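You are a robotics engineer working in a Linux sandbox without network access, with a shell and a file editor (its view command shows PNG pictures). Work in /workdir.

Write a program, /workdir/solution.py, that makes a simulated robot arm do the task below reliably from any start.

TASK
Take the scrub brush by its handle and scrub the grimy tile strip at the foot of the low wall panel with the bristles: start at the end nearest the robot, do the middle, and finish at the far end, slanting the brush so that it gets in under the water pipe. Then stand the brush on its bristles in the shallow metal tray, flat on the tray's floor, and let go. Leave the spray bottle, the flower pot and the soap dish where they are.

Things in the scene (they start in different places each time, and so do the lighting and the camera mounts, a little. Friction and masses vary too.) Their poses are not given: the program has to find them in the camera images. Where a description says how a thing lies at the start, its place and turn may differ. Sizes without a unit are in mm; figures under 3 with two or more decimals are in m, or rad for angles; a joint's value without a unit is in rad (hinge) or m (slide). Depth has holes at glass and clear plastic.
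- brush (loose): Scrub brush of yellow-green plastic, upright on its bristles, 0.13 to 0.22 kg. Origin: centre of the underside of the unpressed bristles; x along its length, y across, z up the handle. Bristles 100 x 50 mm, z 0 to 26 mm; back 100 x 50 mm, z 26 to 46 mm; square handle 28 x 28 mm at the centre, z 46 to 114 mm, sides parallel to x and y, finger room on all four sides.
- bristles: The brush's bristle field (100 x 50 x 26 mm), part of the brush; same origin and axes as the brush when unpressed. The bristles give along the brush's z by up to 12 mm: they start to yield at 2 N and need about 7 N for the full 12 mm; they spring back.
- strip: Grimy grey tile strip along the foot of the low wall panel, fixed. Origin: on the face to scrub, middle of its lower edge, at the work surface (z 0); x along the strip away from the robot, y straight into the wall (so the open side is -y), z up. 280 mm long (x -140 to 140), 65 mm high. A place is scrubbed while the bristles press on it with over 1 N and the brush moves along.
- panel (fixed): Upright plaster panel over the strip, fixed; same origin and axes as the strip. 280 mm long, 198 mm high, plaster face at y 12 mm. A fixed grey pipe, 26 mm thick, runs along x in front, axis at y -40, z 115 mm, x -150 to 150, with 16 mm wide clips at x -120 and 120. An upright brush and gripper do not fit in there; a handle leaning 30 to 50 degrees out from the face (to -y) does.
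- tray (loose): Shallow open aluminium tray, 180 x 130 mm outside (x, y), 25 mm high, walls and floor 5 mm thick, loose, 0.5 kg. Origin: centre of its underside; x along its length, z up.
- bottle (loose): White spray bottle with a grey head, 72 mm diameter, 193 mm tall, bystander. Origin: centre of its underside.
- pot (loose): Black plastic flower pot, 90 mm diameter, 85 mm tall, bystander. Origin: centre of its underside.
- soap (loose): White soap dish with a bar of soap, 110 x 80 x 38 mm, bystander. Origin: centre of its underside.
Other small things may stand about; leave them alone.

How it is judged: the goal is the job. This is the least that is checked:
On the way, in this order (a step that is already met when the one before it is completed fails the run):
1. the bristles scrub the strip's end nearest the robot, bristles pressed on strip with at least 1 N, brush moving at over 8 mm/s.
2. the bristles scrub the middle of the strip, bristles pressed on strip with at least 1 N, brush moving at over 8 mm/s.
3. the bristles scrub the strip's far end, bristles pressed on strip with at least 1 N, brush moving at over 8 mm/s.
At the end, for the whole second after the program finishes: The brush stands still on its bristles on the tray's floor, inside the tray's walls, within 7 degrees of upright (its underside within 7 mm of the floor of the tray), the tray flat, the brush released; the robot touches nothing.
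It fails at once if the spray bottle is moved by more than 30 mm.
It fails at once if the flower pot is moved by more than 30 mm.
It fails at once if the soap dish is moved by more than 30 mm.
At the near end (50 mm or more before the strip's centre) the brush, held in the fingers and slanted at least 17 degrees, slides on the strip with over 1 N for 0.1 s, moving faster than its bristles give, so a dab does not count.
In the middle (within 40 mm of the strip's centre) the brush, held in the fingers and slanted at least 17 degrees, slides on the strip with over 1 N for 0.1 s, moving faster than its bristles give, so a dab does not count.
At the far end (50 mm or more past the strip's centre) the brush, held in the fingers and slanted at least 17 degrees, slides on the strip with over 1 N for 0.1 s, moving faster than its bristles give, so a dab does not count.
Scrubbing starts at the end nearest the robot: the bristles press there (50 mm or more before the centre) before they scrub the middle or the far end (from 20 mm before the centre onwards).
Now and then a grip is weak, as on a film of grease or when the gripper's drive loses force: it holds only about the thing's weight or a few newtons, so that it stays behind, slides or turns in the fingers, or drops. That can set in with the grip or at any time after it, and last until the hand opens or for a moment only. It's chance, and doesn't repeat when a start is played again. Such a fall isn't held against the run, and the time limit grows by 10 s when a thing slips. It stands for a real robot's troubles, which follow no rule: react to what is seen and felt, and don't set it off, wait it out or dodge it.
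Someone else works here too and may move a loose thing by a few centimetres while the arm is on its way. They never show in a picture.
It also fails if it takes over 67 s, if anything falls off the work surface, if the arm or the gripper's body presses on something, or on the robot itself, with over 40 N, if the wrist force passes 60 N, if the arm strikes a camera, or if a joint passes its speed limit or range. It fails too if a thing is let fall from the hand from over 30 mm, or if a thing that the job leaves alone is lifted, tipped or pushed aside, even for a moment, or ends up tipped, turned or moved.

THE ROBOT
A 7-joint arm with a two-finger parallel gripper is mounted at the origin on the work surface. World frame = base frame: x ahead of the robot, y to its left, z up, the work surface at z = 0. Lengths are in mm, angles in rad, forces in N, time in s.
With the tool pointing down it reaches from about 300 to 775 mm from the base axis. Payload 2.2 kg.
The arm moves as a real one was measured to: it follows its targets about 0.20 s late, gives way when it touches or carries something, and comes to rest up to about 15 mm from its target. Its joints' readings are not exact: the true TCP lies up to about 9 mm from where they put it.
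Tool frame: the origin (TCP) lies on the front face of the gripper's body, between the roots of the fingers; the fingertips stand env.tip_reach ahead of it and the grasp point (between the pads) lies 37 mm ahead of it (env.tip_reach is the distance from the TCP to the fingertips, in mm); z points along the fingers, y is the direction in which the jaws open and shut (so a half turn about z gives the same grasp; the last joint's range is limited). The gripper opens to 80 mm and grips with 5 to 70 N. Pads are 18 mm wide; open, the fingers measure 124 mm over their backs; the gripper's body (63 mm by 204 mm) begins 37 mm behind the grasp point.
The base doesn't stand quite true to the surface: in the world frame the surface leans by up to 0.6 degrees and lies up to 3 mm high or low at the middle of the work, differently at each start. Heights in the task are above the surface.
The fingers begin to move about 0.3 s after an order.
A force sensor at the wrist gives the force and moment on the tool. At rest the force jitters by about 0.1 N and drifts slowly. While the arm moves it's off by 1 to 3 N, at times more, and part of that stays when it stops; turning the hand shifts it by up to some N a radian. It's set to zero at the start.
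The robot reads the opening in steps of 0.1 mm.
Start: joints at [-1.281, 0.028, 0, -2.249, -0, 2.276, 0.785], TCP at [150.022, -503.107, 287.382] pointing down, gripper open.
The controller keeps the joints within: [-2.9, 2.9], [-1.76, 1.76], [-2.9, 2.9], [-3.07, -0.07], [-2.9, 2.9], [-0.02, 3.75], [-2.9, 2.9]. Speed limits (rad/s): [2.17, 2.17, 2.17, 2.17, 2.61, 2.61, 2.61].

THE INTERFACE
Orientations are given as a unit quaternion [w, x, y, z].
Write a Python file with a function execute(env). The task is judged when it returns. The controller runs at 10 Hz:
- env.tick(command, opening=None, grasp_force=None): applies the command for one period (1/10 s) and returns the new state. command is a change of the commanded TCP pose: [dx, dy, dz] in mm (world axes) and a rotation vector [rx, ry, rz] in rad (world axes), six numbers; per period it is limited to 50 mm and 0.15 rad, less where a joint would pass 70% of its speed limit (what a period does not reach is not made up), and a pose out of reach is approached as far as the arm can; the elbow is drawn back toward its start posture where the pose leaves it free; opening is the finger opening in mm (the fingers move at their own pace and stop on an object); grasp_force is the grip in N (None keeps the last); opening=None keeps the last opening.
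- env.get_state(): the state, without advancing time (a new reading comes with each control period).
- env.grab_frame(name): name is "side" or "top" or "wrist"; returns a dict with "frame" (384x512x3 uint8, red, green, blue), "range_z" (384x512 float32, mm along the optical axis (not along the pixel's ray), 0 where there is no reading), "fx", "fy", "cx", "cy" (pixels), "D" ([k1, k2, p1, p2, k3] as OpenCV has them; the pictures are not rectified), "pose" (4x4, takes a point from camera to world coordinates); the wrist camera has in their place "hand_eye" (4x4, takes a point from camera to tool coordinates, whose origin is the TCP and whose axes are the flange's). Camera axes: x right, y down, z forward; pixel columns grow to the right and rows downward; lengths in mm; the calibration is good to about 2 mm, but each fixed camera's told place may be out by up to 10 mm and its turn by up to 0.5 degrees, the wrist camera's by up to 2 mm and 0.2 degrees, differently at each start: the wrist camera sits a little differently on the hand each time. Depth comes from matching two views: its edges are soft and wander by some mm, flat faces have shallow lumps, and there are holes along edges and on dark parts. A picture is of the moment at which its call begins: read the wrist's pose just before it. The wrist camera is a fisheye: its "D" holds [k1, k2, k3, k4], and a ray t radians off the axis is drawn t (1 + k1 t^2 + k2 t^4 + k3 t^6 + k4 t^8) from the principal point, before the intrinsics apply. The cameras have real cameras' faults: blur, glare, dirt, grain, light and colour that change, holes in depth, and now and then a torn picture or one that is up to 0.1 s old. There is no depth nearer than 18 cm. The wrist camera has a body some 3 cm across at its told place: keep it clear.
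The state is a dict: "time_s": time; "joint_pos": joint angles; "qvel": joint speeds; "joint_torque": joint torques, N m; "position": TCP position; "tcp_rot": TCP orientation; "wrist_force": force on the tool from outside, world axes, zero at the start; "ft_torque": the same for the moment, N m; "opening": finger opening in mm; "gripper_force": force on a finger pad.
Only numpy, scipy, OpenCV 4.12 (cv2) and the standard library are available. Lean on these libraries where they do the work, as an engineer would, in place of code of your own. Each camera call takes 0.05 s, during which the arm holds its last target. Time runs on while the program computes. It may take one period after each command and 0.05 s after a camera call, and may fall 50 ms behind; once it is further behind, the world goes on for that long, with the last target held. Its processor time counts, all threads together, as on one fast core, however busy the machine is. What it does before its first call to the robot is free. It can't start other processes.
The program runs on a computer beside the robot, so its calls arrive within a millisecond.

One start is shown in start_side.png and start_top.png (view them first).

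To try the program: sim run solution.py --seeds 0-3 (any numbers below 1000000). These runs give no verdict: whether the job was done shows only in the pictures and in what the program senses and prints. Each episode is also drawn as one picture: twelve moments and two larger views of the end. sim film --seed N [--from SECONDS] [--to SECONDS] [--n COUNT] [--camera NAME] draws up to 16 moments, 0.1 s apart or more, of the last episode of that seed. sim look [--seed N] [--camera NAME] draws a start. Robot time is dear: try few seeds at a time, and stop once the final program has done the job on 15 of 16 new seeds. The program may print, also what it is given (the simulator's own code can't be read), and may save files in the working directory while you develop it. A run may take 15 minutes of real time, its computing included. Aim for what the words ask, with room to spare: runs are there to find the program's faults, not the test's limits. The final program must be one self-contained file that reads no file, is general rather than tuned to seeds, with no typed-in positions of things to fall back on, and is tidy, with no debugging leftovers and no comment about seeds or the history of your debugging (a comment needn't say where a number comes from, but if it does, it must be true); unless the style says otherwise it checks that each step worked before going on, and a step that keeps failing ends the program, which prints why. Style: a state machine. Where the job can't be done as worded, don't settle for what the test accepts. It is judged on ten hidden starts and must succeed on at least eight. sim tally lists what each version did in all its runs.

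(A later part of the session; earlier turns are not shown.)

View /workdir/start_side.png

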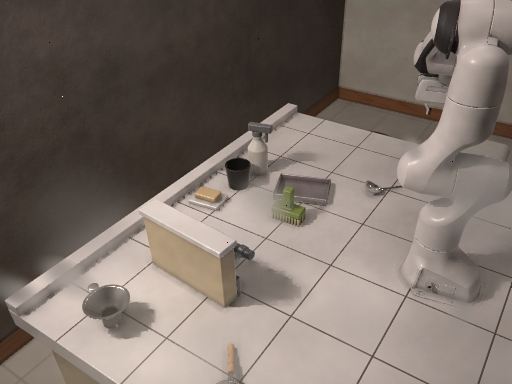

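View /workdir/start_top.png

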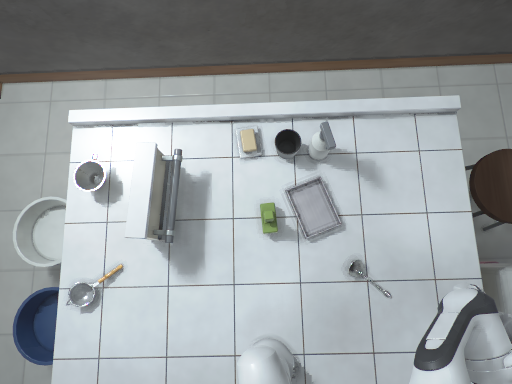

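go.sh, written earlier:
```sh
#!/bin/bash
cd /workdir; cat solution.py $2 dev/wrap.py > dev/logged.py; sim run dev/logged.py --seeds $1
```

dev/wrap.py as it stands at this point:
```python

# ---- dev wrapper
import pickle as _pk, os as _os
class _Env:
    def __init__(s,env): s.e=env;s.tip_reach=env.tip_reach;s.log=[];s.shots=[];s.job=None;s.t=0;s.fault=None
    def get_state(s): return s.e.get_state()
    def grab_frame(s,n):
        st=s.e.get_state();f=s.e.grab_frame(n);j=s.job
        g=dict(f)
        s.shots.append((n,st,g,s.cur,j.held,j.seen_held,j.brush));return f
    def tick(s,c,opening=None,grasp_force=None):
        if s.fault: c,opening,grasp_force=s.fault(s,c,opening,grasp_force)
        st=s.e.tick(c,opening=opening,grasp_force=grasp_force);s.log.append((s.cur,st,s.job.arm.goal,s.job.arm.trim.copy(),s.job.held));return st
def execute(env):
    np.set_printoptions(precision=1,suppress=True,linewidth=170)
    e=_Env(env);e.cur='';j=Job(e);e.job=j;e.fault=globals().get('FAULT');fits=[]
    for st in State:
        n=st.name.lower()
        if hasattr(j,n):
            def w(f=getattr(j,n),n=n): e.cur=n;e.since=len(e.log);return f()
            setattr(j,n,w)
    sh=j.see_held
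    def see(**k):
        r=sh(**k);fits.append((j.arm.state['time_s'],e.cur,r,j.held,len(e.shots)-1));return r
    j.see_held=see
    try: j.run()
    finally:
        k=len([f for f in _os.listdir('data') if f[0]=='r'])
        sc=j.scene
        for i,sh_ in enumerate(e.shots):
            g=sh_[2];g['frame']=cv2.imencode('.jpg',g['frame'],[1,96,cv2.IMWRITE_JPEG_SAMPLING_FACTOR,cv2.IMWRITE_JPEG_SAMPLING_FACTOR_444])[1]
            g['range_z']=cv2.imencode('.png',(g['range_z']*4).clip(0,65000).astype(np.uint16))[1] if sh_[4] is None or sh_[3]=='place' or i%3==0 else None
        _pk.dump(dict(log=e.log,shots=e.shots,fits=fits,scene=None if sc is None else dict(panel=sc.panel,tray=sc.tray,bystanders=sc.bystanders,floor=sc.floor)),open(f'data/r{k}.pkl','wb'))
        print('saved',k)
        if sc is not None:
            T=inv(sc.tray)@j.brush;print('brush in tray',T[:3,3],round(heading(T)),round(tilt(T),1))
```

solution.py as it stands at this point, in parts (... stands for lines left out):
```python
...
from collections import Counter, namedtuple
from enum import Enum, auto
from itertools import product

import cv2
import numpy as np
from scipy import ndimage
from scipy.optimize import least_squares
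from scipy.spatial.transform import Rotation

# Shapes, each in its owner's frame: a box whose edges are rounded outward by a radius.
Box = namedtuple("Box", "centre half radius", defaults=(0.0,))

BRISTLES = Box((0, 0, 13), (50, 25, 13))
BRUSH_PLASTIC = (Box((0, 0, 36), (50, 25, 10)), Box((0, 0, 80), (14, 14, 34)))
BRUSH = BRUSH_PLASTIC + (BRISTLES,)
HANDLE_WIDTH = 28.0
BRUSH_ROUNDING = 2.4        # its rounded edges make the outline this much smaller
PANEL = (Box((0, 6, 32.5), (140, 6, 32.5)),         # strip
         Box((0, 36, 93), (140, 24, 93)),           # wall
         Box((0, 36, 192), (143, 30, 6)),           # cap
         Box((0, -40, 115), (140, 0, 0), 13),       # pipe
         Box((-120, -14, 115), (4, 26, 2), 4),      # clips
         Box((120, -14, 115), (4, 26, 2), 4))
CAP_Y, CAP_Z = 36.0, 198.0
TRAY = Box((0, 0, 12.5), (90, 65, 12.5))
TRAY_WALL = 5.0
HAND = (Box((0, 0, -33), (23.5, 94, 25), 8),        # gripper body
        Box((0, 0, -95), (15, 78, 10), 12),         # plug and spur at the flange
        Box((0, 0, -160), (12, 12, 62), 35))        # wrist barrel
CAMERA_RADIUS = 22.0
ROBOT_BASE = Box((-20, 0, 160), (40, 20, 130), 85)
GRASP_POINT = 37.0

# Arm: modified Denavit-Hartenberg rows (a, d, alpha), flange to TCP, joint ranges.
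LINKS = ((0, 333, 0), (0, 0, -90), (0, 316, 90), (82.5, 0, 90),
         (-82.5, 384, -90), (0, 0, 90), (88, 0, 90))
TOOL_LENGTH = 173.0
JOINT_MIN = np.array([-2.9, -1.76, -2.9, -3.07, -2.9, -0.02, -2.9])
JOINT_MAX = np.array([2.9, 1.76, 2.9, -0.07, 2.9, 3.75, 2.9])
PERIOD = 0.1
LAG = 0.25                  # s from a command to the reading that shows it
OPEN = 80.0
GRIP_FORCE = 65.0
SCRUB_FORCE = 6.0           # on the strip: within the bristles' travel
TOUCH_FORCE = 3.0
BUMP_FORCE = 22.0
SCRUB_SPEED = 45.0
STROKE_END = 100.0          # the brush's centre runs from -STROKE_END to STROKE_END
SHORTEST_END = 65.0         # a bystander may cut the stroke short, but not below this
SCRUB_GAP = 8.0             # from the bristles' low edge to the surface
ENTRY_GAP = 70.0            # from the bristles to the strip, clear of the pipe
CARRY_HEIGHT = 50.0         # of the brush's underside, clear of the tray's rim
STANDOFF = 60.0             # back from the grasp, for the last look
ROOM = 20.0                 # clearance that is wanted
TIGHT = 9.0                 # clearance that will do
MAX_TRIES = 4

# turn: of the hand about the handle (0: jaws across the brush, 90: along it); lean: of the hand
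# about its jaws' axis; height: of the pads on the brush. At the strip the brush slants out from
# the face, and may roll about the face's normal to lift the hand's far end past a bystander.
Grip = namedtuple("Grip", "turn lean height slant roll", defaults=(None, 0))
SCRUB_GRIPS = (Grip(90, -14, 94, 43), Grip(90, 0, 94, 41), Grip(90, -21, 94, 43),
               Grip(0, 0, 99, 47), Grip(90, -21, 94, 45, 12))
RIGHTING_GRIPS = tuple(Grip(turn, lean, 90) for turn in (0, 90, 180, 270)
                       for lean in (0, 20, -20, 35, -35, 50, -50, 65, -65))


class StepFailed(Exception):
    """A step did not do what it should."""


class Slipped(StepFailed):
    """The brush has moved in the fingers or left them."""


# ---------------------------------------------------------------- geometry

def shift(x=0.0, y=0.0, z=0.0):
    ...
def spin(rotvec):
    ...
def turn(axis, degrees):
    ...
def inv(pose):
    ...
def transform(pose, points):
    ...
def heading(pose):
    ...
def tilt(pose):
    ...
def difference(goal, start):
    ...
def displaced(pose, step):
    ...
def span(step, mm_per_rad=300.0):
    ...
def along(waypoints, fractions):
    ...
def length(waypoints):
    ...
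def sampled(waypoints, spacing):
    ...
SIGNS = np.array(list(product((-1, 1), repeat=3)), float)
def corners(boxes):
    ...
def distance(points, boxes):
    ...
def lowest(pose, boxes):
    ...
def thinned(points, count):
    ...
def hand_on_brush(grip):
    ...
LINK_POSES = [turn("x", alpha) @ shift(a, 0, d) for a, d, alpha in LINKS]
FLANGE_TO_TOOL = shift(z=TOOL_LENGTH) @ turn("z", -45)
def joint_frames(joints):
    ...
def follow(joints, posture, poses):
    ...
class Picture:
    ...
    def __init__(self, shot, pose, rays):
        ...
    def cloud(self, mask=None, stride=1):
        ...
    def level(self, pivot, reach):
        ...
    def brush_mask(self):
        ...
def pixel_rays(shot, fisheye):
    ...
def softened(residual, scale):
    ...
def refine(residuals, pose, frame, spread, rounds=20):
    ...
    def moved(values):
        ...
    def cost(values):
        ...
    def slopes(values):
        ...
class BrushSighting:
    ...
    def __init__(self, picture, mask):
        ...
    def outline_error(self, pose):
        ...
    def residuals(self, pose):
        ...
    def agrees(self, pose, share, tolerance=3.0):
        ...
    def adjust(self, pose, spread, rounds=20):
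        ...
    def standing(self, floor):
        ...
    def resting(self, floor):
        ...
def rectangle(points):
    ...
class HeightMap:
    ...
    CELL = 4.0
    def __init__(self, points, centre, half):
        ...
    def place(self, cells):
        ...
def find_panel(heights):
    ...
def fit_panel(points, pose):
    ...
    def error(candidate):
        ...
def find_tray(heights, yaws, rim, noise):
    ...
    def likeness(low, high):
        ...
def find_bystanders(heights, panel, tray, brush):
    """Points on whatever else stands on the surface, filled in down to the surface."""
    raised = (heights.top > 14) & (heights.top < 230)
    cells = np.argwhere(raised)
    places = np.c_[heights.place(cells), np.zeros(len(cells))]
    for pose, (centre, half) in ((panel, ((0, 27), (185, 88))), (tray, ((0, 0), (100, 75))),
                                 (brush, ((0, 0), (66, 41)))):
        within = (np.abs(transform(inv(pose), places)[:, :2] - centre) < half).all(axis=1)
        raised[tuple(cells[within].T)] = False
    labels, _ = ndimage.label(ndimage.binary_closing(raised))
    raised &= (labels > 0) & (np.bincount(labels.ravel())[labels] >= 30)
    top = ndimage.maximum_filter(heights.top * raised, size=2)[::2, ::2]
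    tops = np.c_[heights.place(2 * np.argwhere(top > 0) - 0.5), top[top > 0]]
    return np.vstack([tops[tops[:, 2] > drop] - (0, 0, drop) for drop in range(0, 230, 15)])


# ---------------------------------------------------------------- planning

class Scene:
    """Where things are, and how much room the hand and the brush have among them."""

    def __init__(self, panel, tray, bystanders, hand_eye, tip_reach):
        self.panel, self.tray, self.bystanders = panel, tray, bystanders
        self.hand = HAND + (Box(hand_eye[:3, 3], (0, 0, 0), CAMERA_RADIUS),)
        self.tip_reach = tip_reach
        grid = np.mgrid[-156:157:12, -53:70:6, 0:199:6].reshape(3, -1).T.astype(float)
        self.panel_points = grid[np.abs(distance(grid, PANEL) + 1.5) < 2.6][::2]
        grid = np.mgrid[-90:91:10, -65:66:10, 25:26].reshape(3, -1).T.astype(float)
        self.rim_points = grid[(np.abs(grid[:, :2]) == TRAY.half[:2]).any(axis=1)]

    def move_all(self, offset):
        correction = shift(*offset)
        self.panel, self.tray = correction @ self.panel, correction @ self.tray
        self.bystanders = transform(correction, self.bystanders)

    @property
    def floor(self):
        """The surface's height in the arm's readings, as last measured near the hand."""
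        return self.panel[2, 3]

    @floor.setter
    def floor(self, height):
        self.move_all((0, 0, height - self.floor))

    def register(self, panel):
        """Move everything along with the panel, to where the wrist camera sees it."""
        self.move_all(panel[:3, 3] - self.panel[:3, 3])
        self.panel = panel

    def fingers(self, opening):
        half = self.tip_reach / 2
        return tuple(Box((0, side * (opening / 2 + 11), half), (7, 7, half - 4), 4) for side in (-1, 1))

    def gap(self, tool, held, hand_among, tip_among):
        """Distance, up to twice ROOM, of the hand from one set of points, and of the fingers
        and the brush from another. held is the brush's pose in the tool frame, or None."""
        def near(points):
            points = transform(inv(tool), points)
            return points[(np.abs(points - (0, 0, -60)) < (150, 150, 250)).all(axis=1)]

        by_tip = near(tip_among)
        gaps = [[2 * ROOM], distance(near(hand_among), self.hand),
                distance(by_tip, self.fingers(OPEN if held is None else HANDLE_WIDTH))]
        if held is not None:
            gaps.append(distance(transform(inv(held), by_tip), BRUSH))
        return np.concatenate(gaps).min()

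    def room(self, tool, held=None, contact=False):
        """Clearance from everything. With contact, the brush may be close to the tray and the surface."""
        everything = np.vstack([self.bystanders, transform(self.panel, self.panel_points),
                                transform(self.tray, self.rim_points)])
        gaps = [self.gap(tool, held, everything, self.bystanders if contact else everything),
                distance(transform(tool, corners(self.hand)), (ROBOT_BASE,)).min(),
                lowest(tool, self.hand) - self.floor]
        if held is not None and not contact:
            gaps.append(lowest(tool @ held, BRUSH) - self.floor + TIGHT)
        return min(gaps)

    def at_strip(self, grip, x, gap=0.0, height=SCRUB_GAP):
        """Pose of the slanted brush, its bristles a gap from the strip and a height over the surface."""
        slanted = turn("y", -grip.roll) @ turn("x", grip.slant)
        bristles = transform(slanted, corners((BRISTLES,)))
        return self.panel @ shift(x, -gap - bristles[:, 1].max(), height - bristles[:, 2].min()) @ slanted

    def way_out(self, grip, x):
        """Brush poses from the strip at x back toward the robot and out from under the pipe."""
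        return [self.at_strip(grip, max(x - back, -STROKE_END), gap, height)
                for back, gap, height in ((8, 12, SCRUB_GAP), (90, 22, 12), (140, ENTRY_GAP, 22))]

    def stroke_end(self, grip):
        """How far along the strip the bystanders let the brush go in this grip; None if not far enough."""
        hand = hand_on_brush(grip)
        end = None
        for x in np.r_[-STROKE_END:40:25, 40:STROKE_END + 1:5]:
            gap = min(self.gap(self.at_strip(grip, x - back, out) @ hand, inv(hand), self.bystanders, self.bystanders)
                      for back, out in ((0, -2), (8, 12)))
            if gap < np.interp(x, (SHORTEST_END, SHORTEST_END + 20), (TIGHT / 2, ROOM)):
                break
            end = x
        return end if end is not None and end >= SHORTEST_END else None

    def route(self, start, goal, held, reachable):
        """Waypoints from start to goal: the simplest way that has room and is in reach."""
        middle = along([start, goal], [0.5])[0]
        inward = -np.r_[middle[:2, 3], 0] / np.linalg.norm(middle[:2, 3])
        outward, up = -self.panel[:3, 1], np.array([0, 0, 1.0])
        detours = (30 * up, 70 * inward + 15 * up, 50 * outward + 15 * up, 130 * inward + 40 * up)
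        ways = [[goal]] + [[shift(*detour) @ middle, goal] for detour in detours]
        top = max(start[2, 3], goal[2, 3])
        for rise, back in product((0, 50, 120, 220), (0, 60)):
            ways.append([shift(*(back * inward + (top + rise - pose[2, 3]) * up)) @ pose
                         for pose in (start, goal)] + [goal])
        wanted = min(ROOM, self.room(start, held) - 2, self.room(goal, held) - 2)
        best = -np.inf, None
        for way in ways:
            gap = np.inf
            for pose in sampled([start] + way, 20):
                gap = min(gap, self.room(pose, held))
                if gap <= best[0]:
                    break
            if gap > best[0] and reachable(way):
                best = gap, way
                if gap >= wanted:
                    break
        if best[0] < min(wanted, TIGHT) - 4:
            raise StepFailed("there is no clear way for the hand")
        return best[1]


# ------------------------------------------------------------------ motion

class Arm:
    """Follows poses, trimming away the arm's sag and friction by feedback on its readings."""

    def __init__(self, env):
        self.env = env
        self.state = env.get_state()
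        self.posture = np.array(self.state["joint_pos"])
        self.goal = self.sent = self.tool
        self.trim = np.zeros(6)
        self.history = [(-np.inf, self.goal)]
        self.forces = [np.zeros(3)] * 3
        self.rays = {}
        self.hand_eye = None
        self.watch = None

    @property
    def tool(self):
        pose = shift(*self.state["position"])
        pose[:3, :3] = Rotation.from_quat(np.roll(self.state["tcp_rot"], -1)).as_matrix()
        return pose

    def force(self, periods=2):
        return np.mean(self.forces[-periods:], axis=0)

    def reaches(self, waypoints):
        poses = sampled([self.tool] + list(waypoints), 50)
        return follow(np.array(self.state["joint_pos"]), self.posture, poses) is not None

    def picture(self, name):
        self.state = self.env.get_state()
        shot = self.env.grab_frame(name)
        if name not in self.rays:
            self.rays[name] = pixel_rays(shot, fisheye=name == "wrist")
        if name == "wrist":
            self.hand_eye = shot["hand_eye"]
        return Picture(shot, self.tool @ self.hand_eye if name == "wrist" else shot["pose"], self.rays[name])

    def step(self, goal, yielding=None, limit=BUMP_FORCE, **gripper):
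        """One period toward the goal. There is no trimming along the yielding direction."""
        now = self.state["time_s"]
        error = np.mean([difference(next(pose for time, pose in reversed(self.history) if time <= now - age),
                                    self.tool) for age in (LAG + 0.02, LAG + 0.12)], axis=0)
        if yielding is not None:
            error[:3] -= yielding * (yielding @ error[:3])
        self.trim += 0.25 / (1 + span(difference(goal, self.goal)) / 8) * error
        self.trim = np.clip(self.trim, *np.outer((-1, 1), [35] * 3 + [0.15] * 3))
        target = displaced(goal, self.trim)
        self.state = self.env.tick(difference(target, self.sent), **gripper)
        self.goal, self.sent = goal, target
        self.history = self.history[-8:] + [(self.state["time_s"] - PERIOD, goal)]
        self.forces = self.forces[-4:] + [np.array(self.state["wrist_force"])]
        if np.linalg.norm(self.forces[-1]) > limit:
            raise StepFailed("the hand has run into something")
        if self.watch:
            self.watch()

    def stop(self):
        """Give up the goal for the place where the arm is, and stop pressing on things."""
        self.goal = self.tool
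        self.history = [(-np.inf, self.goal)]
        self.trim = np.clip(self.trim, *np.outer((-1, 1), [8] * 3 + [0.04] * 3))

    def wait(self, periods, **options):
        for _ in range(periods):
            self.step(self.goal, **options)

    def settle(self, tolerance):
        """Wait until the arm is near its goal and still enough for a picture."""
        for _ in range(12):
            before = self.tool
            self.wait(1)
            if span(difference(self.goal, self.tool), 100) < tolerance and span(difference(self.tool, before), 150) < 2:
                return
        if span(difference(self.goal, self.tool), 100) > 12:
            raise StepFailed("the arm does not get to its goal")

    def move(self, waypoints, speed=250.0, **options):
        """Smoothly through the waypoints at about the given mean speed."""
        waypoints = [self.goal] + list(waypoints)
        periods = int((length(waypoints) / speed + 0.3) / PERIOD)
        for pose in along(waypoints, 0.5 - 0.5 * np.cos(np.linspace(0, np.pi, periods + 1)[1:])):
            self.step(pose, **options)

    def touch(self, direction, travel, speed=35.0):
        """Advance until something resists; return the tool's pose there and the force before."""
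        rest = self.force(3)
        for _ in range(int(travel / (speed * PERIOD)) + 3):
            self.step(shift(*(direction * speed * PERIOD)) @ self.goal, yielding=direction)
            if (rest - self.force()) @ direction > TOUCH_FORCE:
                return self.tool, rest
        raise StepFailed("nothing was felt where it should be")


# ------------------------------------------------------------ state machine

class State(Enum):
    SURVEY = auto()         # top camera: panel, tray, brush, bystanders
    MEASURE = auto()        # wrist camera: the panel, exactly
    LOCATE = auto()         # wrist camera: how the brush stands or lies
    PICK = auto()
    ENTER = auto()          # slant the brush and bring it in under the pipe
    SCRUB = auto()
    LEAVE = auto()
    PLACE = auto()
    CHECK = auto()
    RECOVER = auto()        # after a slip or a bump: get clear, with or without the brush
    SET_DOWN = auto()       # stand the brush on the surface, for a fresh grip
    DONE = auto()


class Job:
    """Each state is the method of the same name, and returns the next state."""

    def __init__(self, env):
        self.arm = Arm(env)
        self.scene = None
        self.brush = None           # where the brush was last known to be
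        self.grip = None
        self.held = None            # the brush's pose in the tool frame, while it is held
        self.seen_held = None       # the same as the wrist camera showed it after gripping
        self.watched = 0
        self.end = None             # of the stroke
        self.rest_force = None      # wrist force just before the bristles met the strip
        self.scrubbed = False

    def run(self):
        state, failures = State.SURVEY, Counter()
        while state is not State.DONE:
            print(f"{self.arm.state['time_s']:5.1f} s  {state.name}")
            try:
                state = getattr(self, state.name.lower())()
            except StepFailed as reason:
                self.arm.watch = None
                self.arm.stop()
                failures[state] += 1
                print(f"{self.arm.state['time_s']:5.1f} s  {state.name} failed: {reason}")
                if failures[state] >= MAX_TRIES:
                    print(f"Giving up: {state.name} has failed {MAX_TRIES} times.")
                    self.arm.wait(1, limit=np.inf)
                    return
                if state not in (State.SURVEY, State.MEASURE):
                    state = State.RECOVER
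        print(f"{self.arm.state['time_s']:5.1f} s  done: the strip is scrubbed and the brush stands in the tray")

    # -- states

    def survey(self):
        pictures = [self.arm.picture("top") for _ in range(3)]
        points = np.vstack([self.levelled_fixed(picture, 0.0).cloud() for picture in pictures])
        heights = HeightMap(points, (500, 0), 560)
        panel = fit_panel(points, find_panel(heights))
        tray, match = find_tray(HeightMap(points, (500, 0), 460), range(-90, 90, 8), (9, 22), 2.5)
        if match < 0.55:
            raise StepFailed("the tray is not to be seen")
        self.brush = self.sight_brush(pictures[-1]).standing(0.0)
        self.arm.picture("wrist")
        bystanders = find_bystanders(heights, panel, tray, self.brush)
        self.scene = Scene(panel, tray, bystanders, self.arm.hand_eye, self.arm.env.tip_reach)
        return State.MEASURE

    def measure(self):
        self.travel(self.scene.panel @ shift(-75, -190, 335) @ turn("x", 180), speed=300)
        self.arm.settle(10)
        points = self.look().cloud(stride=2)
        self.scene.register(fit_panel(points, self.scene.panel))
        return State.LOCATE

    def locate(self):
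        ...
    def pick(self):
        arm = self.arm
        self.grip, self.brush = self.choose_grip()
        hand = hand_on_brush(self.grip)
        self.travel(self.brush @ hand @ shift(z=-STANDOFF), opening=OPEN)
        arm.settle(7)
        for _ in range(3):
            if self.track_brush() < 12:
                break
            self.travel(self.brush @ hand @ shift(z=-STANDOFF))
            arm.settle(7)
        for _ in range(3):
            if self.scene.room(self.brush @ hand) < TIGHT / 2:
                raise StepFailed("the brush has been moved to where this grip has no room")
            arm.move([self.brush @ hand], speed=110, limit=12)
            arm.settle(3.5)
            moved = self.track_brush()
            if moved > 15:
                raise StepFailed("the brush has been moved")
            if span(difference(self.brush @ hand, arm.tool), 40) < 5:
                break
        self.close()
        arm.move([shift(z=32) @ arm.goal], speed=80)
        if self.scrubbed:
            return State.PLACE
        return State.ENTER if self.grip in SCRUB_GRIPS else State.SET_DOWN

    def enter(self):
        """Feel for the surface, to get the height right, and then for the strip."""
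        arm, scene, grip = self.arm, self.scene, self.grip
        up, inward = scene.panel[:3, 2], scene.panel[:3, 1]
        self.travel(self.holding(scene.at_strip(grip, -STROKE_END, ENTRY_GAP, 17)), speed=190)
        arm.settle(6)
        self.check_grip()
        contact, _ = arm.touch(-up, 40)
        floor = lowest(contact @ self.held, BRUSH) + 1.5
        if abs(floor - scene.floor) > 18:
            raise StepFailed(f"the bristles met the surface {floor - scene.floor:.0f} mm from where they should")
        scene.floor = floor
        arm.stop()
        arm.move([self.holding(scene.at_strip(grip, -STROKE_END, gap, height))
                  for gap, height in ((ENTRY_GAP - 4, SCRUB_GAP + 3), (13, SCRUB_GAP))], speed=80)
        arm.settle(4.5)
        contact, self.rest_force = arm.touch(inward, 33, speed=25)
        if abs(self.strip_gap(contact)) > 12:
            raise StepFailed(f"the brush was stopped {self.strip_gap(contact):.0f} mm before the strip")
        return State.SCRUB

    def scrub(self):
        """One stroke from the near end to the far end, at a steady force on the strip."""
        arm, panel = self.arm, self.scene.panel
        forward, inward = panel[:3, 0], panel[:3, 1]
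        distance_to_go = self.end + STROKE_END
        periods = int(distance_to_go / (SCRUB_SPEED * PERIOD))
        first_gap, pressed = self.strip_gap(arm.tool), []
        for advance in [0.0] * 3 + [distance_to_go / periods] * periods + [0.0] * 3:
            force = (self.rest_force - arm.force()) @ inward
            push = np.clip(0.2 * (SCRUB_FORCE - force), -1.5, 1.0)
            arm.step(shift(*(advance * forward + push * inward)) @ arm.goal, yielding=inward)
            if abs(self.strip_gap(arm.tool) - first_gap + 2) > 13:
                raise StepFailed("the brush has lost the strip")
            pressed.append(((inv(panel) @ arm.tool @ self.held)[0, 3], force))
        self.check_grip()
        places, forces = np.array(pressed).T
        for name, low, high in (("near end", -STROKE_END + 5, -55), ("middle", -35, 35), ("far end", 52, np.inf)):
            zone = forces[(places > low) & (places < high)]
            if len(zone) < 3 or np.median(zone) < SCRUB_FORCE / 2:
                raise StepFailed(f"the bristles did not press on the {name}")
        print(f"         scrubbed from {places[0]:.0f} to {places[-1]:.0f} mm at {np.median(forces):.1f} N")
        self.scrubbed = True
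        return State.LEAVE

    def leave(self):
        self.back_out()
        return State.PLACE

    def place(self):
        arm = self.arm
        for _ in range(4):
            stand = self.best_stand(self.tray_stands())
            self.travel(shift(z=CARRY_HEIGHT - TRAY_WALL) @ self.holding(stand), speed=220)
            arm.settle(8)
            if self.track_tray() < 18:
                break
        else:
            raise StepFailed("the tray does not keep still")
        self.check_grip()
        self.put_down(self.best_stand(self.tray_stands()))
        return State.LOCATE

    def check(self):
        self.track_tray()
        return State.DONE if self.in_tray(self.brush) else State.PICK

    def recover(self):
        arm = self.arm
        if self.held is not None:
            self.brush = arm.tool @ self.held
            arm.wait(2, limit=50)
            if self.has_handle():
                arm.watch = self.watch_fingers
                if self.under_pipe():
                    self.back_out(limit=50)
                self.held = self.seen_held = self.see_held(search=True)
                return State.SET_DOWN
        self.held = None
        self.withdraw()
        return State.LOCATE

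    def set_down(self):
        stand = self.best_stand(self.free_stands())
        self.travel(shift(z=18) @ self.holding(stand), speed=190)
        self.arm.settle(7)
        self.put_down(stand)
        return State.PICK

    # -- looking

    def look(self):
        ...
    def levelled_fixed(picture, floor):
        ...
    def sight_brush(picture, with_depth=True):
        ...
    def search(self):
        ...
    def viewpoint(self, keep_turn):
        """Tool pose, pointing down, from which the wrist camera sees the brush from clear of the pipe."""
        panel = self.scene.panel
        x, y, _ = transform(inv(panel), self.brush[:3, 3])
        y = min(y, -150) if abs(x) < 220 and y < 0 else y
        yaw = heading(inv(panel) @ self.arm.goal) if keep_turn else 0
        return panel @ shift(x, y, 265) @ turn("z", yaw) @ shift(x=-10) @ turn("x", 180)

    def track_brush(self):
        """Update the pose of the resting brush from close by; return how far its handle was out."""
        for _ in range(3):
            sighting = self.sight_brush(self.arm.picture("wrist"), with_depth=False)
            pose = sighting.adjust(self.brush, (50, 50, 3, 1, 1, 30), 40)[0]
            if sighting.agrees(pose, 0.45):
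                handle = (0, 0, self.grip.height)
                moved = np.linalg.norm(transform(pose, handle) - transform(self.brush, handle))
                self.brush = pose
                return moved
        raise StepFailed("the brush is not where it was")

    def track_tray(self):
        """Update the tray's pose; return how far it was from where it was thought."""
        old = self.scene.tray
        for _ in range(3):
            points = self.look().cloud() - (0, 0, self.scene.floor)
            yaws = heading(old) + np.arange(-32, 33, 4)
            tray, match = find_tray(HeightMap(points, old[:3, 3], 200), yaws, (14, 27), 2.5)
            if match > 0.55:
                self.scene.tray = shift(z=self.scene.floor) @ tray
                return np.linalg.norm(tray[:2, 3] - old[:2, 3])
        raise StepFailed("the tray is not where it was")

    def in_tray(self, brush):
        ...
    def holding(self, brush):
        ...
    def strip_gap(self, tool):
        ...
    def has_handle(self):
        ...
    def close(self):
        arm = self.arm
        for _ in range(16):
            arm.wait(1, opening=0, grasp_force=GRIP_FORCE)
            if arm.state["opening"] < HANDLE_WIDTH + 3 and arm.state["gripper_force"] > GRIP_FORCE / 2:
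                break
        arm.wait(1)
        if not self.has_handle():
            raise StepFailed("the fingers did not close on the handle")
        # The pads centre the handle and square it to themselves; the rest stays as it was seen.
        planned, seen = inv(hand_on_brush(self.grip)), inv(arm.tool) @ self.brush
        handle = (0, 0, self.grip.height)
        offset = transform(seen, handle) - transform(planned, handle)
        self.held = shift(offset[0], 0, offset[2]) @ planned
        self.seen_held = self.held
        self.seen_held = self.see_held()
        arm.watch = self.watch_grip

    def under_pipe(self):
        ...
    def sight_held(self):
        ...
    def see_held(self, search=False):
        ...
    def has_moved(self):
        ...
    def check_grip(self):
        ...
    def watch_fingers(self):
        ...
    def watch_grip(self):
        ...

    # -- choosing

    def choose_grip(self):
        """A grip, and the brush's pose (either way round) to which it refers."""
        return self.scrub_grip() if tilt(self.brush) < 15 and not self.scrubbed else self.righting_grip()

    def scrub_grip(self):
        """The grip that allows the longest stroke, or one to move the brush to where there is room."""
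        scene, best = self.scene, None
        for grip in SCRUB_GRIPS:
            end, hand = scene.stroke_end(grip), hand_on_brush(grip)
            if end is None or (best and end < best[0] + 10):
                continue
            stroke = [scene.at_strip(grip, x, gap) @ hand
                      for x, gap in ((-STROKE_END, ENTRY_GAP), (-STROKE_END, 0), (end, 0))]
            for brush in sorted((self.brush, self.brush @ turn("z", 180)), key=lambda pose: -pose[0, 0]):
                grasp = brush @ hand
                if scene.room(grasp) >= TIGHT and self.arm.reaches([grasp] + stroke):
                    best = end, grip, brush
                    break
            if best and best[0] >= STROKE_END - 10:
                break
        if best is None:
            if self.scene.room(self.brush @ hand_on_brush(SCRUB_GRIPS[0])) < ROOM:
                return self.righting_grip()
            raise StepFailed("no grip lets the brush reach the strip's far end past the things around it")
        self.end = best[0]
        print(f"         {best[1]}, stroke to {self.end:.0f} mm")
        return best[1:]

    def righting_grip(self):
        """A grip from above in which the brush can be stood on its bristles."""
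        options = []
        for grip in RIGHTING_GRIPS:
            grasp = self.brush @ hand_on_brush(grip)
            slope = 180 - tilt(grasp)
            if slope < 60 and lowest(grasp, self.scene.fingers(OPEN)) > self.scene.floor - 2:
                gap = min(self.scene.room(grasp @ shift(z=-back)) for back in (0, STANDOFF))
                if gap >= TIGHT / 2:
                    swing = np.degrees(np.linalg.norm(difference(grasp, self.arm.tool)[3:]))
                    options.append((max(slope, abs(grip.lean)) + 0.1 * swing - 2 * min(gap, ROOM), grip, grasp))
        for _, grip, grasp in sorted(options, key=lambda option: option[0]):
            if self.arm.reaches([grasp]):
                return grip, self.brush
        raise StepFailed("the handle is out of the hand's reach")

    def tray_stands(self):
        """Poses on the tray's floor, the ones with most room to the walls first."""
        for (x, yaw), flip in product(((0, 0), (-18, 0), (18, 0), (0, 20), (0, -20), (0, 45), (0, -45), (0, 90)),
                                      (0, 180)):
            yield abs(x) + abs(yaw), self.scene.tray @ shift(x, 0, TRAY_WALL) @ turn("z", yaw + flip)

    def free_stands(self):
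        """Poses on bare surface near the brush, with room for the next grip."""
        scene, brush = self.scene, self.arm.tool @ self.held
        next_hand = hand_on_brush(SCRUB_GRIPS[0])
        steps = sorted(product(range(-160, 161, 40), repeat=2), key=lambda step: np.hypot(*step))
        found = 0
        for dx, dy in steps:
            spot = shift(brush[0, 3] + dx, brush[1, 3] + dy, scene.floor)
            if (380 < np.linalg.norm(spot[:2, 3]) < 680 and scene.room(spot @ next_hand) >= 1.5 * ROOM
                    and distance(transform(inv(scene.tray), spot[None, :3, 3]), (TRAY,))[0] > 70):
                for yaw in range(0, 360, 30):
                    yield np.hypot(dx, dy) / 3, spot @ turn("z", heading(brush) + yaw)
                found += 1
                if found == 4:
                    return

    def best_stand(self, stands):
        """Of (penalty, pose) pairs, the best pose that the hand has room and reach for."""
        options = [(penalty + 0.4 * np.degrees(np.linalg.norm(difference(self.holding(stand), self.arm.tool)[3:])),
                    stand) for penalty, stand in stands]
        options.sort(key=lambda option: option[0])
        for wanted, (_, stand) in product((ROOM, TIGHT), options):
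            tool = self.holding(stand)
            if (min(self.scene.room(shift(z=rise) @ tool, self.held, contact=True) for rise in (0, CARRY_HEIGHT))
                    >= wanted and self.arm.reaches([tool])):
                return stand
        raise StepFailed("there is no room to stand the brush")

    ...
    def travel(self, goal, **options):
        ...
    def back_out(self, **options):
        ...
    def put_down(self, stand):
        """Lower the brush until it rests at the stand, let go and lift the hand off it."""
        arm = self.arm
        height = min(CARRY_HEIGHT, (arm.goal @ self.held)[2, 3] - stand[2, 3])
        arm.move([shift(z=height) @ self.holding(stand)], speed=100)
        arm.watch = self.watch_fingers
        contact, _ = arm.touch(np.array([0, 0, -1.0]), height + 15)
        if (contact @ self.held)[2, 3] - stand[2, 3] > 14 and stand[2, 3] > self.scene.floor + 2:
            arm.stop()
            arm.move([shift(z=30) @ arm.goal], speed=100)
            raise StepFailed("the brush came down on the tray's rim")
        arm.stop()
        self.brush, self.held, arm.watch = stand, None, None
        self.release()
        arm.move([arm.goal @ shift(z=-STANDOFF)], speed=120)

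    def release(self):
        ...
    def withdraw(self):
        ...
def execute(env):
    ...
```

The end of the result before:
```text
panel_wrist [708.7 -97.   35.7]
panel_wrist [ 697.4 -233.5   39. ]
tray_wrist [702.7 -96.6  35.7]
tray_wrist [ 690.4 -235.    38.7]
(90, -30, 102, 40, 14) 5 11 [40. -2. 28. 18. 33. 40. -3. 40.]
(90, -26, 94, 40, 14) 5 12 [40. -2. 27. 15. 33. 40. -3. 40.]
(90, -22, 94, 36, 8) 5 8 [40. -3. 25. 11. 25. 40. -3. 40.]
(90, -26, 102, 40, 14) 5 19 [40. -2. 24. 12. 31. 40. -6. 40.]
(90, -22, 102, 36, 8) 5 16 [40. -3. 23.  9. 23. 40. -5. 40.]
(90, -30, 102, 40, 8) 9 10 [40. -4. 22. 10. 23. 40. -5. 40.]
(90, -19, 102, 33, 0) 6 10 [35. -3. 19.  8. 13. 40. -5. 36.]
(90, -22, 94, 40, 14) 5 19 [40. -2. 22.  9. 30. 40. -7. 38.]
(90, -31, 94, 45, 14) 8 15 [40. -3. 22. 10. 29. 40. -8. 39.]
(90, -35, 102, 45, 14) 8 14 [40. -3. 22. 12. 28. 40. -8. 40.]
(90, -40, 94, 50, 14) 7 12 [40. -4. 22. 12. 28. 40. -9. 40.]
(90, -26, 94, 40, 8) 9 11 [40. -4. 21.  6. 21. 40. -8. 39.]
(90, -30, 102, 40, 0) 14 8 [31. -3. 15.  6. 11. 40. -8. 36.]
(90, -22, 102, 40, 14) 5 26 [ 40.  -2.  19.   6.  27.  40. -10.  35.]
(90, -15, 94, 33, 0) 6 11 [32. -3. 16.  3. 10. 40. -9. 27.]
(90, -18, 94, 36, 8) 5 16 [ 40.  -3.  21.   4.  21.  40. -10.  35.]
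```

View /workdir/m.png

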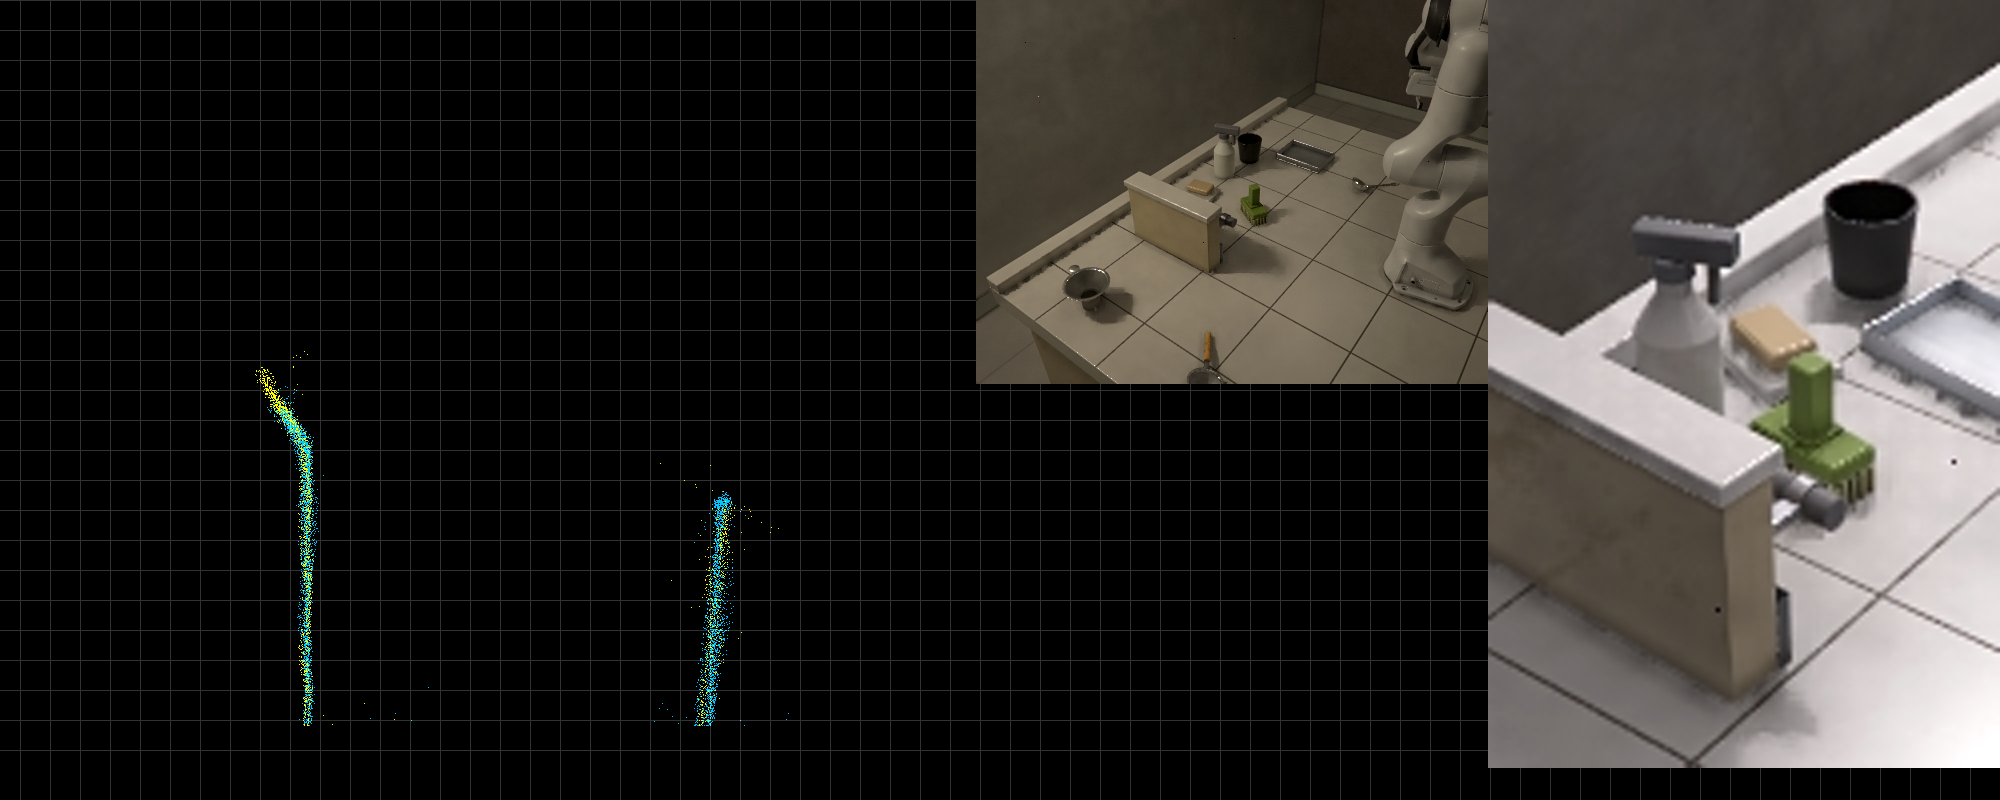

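```bash
cd /workdir; python3 - <<'E'
exec(open('dev/ed.py').read())
rep("from scipy.spatial.transform import Rotation","from scipy.spatial import cKDTree\nfrom scipy.spatial.transform import Rotation")
between('HAND = (','ROBOT_BASE','''HAND = (Box((0, 0, -33), (17, 94, 25), 8),          # gripper body
        Box((0, 0, -62), (12, 12, 4), 20),          # its coupling
        Box((0, 0, -95), (15, 78, 10), 12),         # plug and spur at the flange
        Box((0, 0, -160), (14, 14, 60), 32))        # wrist barrel
CAMERA_RADIUS = 20.0
''')
between('SCRUB_GRIPS = ','RIGHTING_GRIPS','''SCRUB_GRIPS = (Grip(90, -14, 94, 43), Grip(90, 0, 94, 41), Grip(90, -21, 97, 41),
               Grip(0, 0, 99, 47), Grip(90, -25, 101, 40, 10))
''')
rep('''class Slipped(StepFailed):''','''class Impossible(Exception):
    """The job cannot be done in this scene."""


class Slipped(StepFailed):''')
rep('''    def register(self, panel):
        """Move everything along with the panel, to where the wrist camera sees it."""
        self.move_all(panel[:3, 3] - self.panel[:3, 3])
        self.panel = panel
''','''    def register(self, panel, points):
        """Move everything along with the panel, to where the wrist camera sees it,
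        and add that camera's points on the bystanders' sides."""
        self.move_all(panel[:3, 3] - self.panel[:3, 3])
        self.panel = panel
        points = points[(points[:, 2] > self.floor + 25) & (distance(transform(inv(panel), points), PANEL) > 15)]
        points = points[np.unique(points // 8 @ (1, 1e3, 1e6), return_index=True)[1]]
        near = cKDTree(self.bystanders).query(points, distance_upper_bound=16)[0] < 16
        self.bystanders = np.vstack([self.bystanders, points[near]])
''')
rep("self.scene.register(fit_panel(points, self.scene.panel))","self.scene.register(fit_panel(points, self.scene.panel), points)")
between('    def touch(self','# ------------------------------------------------------------ state','''    def touch(self, direction, travel, speed=35.0):
        """Advance until something resists; return the tool's pose there and the force before."""
        rest, start = self.force(3), self.goal[:3, 3]
        for _ in range(int((travel + 30) / (speed * PERIOD))):
            self.step(shift(*(direction * speed * PERIOD)) @ self.goal, yielding=direction)
            if (rest - self.force()) @ direction > TOUCH_FORCE:
                return self.tool, rest
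            if (self.tool[:3, 3] - start) @ direction > travel:
                break
        raise StepFailed("nothing was felt where it should be")


''')
rep("ENTRY_GAP, 17)), speed=190)","ENTRY_GAP, 13)), speed=190)")
rep("arm.touch(-up, 40)","arm.touch(-up, 32)")
rep("arm.touch(inward, 33, speed=25)","arm.touch(inward, 30, speed=25)")
rep("height + 15)","height + 18)")
rep('''sighting = self.sight_brush(self.arm.picture("wrist"), with_depth=False)
            pose = sighting.adjust(self.brush, (50, 50, 3, 1, 1, 30), 40)[0]''','''sighting = self.sight_brush(self.look(), with_depth=False)
            pose = sighting.adjust(self.brush, (50, 50, 0.5, 0.5, 0.5, 30), 40)[0]''')
between('    def run(self)','    # -- states','''    def run(self):
        state, failures = State.SURVEY, Counter()
        while state is not State.DONE:
            self.say(state.name)
            try:
                state = getattr(self, state.name.lower())()
            except Impossible as reason:
                self.say(f"Giving up: {reason}.")
                return
            except StepFailed as reason:
                self.say(f"{state.name} failed: {reason}")
                self.arm.watch = None
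                self.arm.stop()
                self.slipped |= isinstance(reason, Slipped)
                failures[state] += 1
                if failures[state] >= MAX_TRIES:
                    self.say(f"Giving up: {state.name} has failed {MAX_TRIES} times.")
                    self.arm.wait(1, limit=np.inf)
                    return
                if state not in (State.SURVEY, State.MEASURE):
                    state = State.RECOVER
        self.say("Done: the strip is scrubbed and the brush stands in the tray.")

    def say(self, text):
        print(f"{self.arm.state['time_s']:5.1f} s  {text}")

    def onward(self):
        """The state that comes next, with the brush in the hand."""
        if self.scrubbed:
            return State.PLACE
        return State.ENTER if self.grip in SCRUB_GRIPS else State.SET_DOWN

''')
rep('''        if self.scrubbed:
            return State.PLACE
        return State.ENTER if self.grip in SCRUB_GRIPS else State.SET_DOWN

    def enter''','''        return self.onward()

    def enter''')
rep('''        self.end = None             # of the stroke
''','''        self.slipped = False        # in the present grip
        self.strokes = {}           # for each grip that can scrub, where its stroke ends
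''')
rep('''fit_panel(points, self.scene.panel), points)
''','''fit_panel(points, self.scene.panel), points)
        ends = {grip: self.scene.stroke_end(grip) for grip in SCRUB_GRIPS}
        self.strokes = {grip: end for grip, end in ends.items() if end is not None}
        if not self.strokes:
            raise Impossible("the brush cannot reach the strip's far end without touching what stands there")
''')
rep("distance_to_go = self.end + STROKE_END","distance_to_go = self.strokes[self.grip] + STROKE_END")
rep('''print(f"         scrubbed from {places[0]:.0f} to {places[-1]:.0f} mm at {np.median(forces):.1f} N")''','''self.say(f"the brush's centre went from {places[0]:.0f} to {places[-1]:.0f} mm, "
                 f"pressing with {np.median(forces):.1f} N")''')
between('    def place(self)','    def check(self)','''    def place(self):
        arm = self.arm
        self.travel(self.tray_viewpoint(self.best_stand(self.tray_stands())), speed=230)
        arm.settle(10)
        self.track_tray()
        stand = self.best_stand(self.tray_stands())
        self.travel(shift(z=RIM_CLEARANCE) @ self.holding(stand), speed=170)
        arm.settle(8)
        self.put_down(stand)
        return State.LOCATE

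''')
rep("CARRY_HEIGHT = 50.0         # of the brush's underside, clear of the tray's rim","RIM_CLEARANCE = 36.0        # of the brush's underside over the tray's floor, on the way in")
rep("for rise in (0, CARRY_HEIGHT))","for rise in (0, RIM_CLEARANCE))")
between('    def recover(self)','    def set_down(self)','''    def recover(self):
        arm = self.arm
        if self.held is not None:
            self.brush = arm.tool @ self.held
            arm.wait(2, limit=50)
        if self.held is None or not self.has_handle():
            self.held = None
            self.withdraw()
            return State.LOCATE
        arm.watch = self.watch_fingers
        if self.under_pipe():
            self.back_out(limit=50)
        if not self.slipped and not self.has_moved():
            arm.watch = self.watch_grip
            return self.onward()
        self.held = self.seen_held = self.see_held(search=True)
        over_tray = np.linalg.norm((arm.tool @ self.held - self.scene.tray)[:2, 3]) < 120
        return State.PLACE if self.scrubbed and over_tray else State.SET_DOWN

''')
rep("self.travel(shift(z=18) @ self.holding(stand), speed=190)","self.travel(shift(z=14) @ self.holding(stand), speed=190)")
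rep('''    def track_brush(self):''','''    def tray_viewpoint(self, stand):
        """Tool pose, pointing down, from which the wrist camera has depth on the tray past the brush."""
        above = shift(*self.scene.tray[:3, 3]) @ turn("z", heading(self.holding(stand)))
        poses = [above @ shift(-back, 0, height) @ turn("x", 180)
                 for height in (210, 260, 330) for back in (55, 25)]
        return next((pose for pose in poses if self.scene.room(pose, self.held) >= ROOM), poses[-1])

    def track_brush(self):''')
rep('''        """Update the tray's pose; return how far it was from where it was thought."""
''','''        """Update the tray's pose, which may be some way from where it was."""
''')
rep("                return np.linalg.norm(tray[:2, 3] - old[:2, 3])\n","                return\n")
rep("        self.seen_held = self.held\n","        self.seen_held, self.slipped = self.held, False\n")
between('    def scrub_grip(self)','    def righting_grip','''    def good_grips(self):
        """The grips whose strokes are nearly the longest, in order of preference."""
        longest = max(self.strokes.values())
        return [grip for grip, end in self.strokes.items() if end >= longest - 10]

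    def scrub_grip(self):
        """A grip to scrub with or, if none fits where the brush stands, one to move it with."""
        scene = self.scene
        for wanted, grip in product((1.5 * TIGHT, TIGHT), self.good_grips()):
            hand = hand_on_brush(grip)
            stroke = [scene.at_strip(grip, x, gap) @ hand
                      for x, gap in ((-STROKE_END, ENTRY_GAP), (-STROKE_END, 0), (self.strokes[grip], 0))]
            for brush in sorted((self.brush, self.brush @ turn("z", 180)), key=lambda pose: -pose[0, 0]):
                if scene.room(brush @ hand) >= wanted and self.arm.reaches([brush @ hand] + stroke):
                    return grip, brush
        return self.righting_grip()

''')
between('    def free_stands(self)','    def best_stand','''    def free_stands(self):
        """Poses on bare surface near the brush, with room for the next grip."""
        scene, brush = self.scene, self.arm.tool @ self.held
        next_hand = hand_on_brush(self.good_grips()[0])
        steps = sorted(product(range(-180, 181, 30), repeat=2), key=lambda step: np.hypot(*step))
        found = 0
        for dx, dy in steps:
            spot = shift(brush[0, 3] + dx, brush[1, 3] + dy, scene.floor)
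            if not (380 < np.linalg.norm(spot[:2, 3]) < 680 and scene.room(spot @ next_hand) > ROOM
                    and distance(transform(inv(scene.tray), spot[None, :3, 3]), (TRAY,))[0] > 70):
                continue
            for yaw in range(-90, 90, 15):
                stand = spot @ turn("z", heading(scene.panel) + yaw)
                if scene.room(stand @ next_hand) > ROOM:
                    yield from ((np.hypot(dx, dy) / 3 + abs(yaw) / 3, stand @ turn("z", flip)) for flip in (0, 180))
            found += 1
            if found == 4:
                return

''')
between('''        height = min(CARRY_HEIGHT''','''        arm.watch = self.watch_fingers
        contact''','''        height = (arm.goal @ self.held)[2, 3] - stand[2, 3]
''')
rep('''"""Lower the brush until it rests at the stand, let go and lift the hand off it."""''','''"""Lower the brush from above the stand until it rests, let go and lift the hand off it."""''')
save()
w=open('dev/wrap.py').read()
w=w.replace("        print('saved',k)","        print('saved',k,j.grip,[(SCRUB_GRIPS.index(g),int(x)) for g,x in j.strokes.items()])")
open('dev/wrap.py','w').write(w)
E
dev/go.sh 22,23,108,102 2>&1 || true
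```

```text
seed 22: ran (33.4 s, 0.55 s of it while the program computed)
  peaks (forces smoothed over 0.04 s; joint_speed as a share of its limit): {'wrist_N': 7.62, 'joint_speed': 0.52}
  printed:
      0.0 s  SURVEY
      0.5 s  MEASURE
      3.8 s  LOCATE
      3.8 s  PICK
      9.9 s  ENTER
     16.0 s  SCRUB
     21.5 s  the brush's centre went from -99 to 98 mm, pressing with 6.1 N
     21.5 s  LEAVE
     23.0 s  PLACE
     30.6 s  LOCATE
     31.8 s  CHECK
     31.9 s  Done: the strip is scrubbed and the brush stands in the tray.
    saved 7 Grip(turn=90, lean=-14, height=94, slant=43, roll=0) [(0, 100), (1, 100), (2, 100), (3, 100), (4, 100)]
    brush in tray [-2.4 -1.7  5.6] 0 0.0
seed 23: ran (44.03 s, 0.68 s of it while the program computed)
  peaks (forces smoothed over 0.04 s; joint_speed as a share of its limit): {'wrist_N': 6.67, 'joint_speed': 0.63}; upsets: ['brush was moved 27 mm at 4.7 s']
  printed:
      0.0 s  SURVEY
      0.5 s  MEASURE
      3.9 s  LOCATE
      4.0 s  PICK
     10.8 s  ENTER
     12.9 s  ENTER failed: the brush has slid or turned in the fingers
     12.9 s  RECOVER
     13.1 s  SET_DOWN
     16.9 s  PICK
     20.9 s  ENTER
     26.8 s  SCRUB
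     32.2 s  the brush's centre went from -100 to 98 mm, pressing with 6.3 N
     32.2 s  LEAVE
     33.9 s  PLACE
     41.3 s  LOCATE
     42.5 s  CHECK
     42.5 s  Done: the strip is scrubbed and the brush stands in the tray.
    saved 8 Grip(turn=90, lean=-14, height=94, slant=43, roll=0) [(0, 100), (1, 100), (2, 100), (3, 80), (4, 100)]
    brush in tray [-4.8 -2.9  4.7] 0 0.0
seed 108: ran (5.43 s, 0.47 s of it while the program computed)
  peaks (forces smoothed over 0.04 s; joint_speed as a share of its limit): {'wrist_N': 0.93, 'joint_speed': 0.27}
  printed:
      0.0 s  SURVEY
      0.6 s  MEASURE
      4.1 s  Giving up: the brush cannot reach the strip's far end without touching what stands there.
    saved 5 None []
    brush in tray [ 60.1 282.8  -3.2] 17 0.0
seed 102: ran (25.06 s, 0.56 s of it while the program computed)
  peaks (forces smoothed over 0.04 s; joint_speed as a share of its limit): {'wrist_N': 1.32, 'joint_speed': 0.45}; upsets: ['brush was moved 26 mm at 5.8 s']
  printed:
      0.0 s  SURVEY
      0.6 s  MEASURE
      4.0 s  LOCATE
      4.0 s  PICK
     11.4 s  PICK failed: the brush is not where it was
     11.4 s  RECOVER
     12.4 s  LOCATE
     13.3 s  PICK
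     15.5 s  PICK failed: the brush is not where it was
     15.5 s  RECOVER
     16.5 s  LOCATE
     17.4 s  PICK
     19.6 s  PICK failed: the brush is not where it was
     19.6 s  RECOVER
     20.5 s  LOCATE
     21.4 s  PICK
     23.6 s  PICK failed: the brush is not where it was
     23.6 s  Giving up: PICK has failed 4 times.
    saved 6 Grip(turn=180, lean=0, height=90, slant=None, roll=0) [(4, 70)]
    brush in tray [-51.9 240.   -0.3] 2 0.2
seed 22 drawn, picture: /workdir/pics/film_33_22.png
seed 23 drawn, picture: /workdir/pics/film_33_23.png
seed 102 drawn, picture: /workdir/pics/film_33_102.png
seed 108 drawn, picture: /workdir/pics/film_33_108.png
4 run
```

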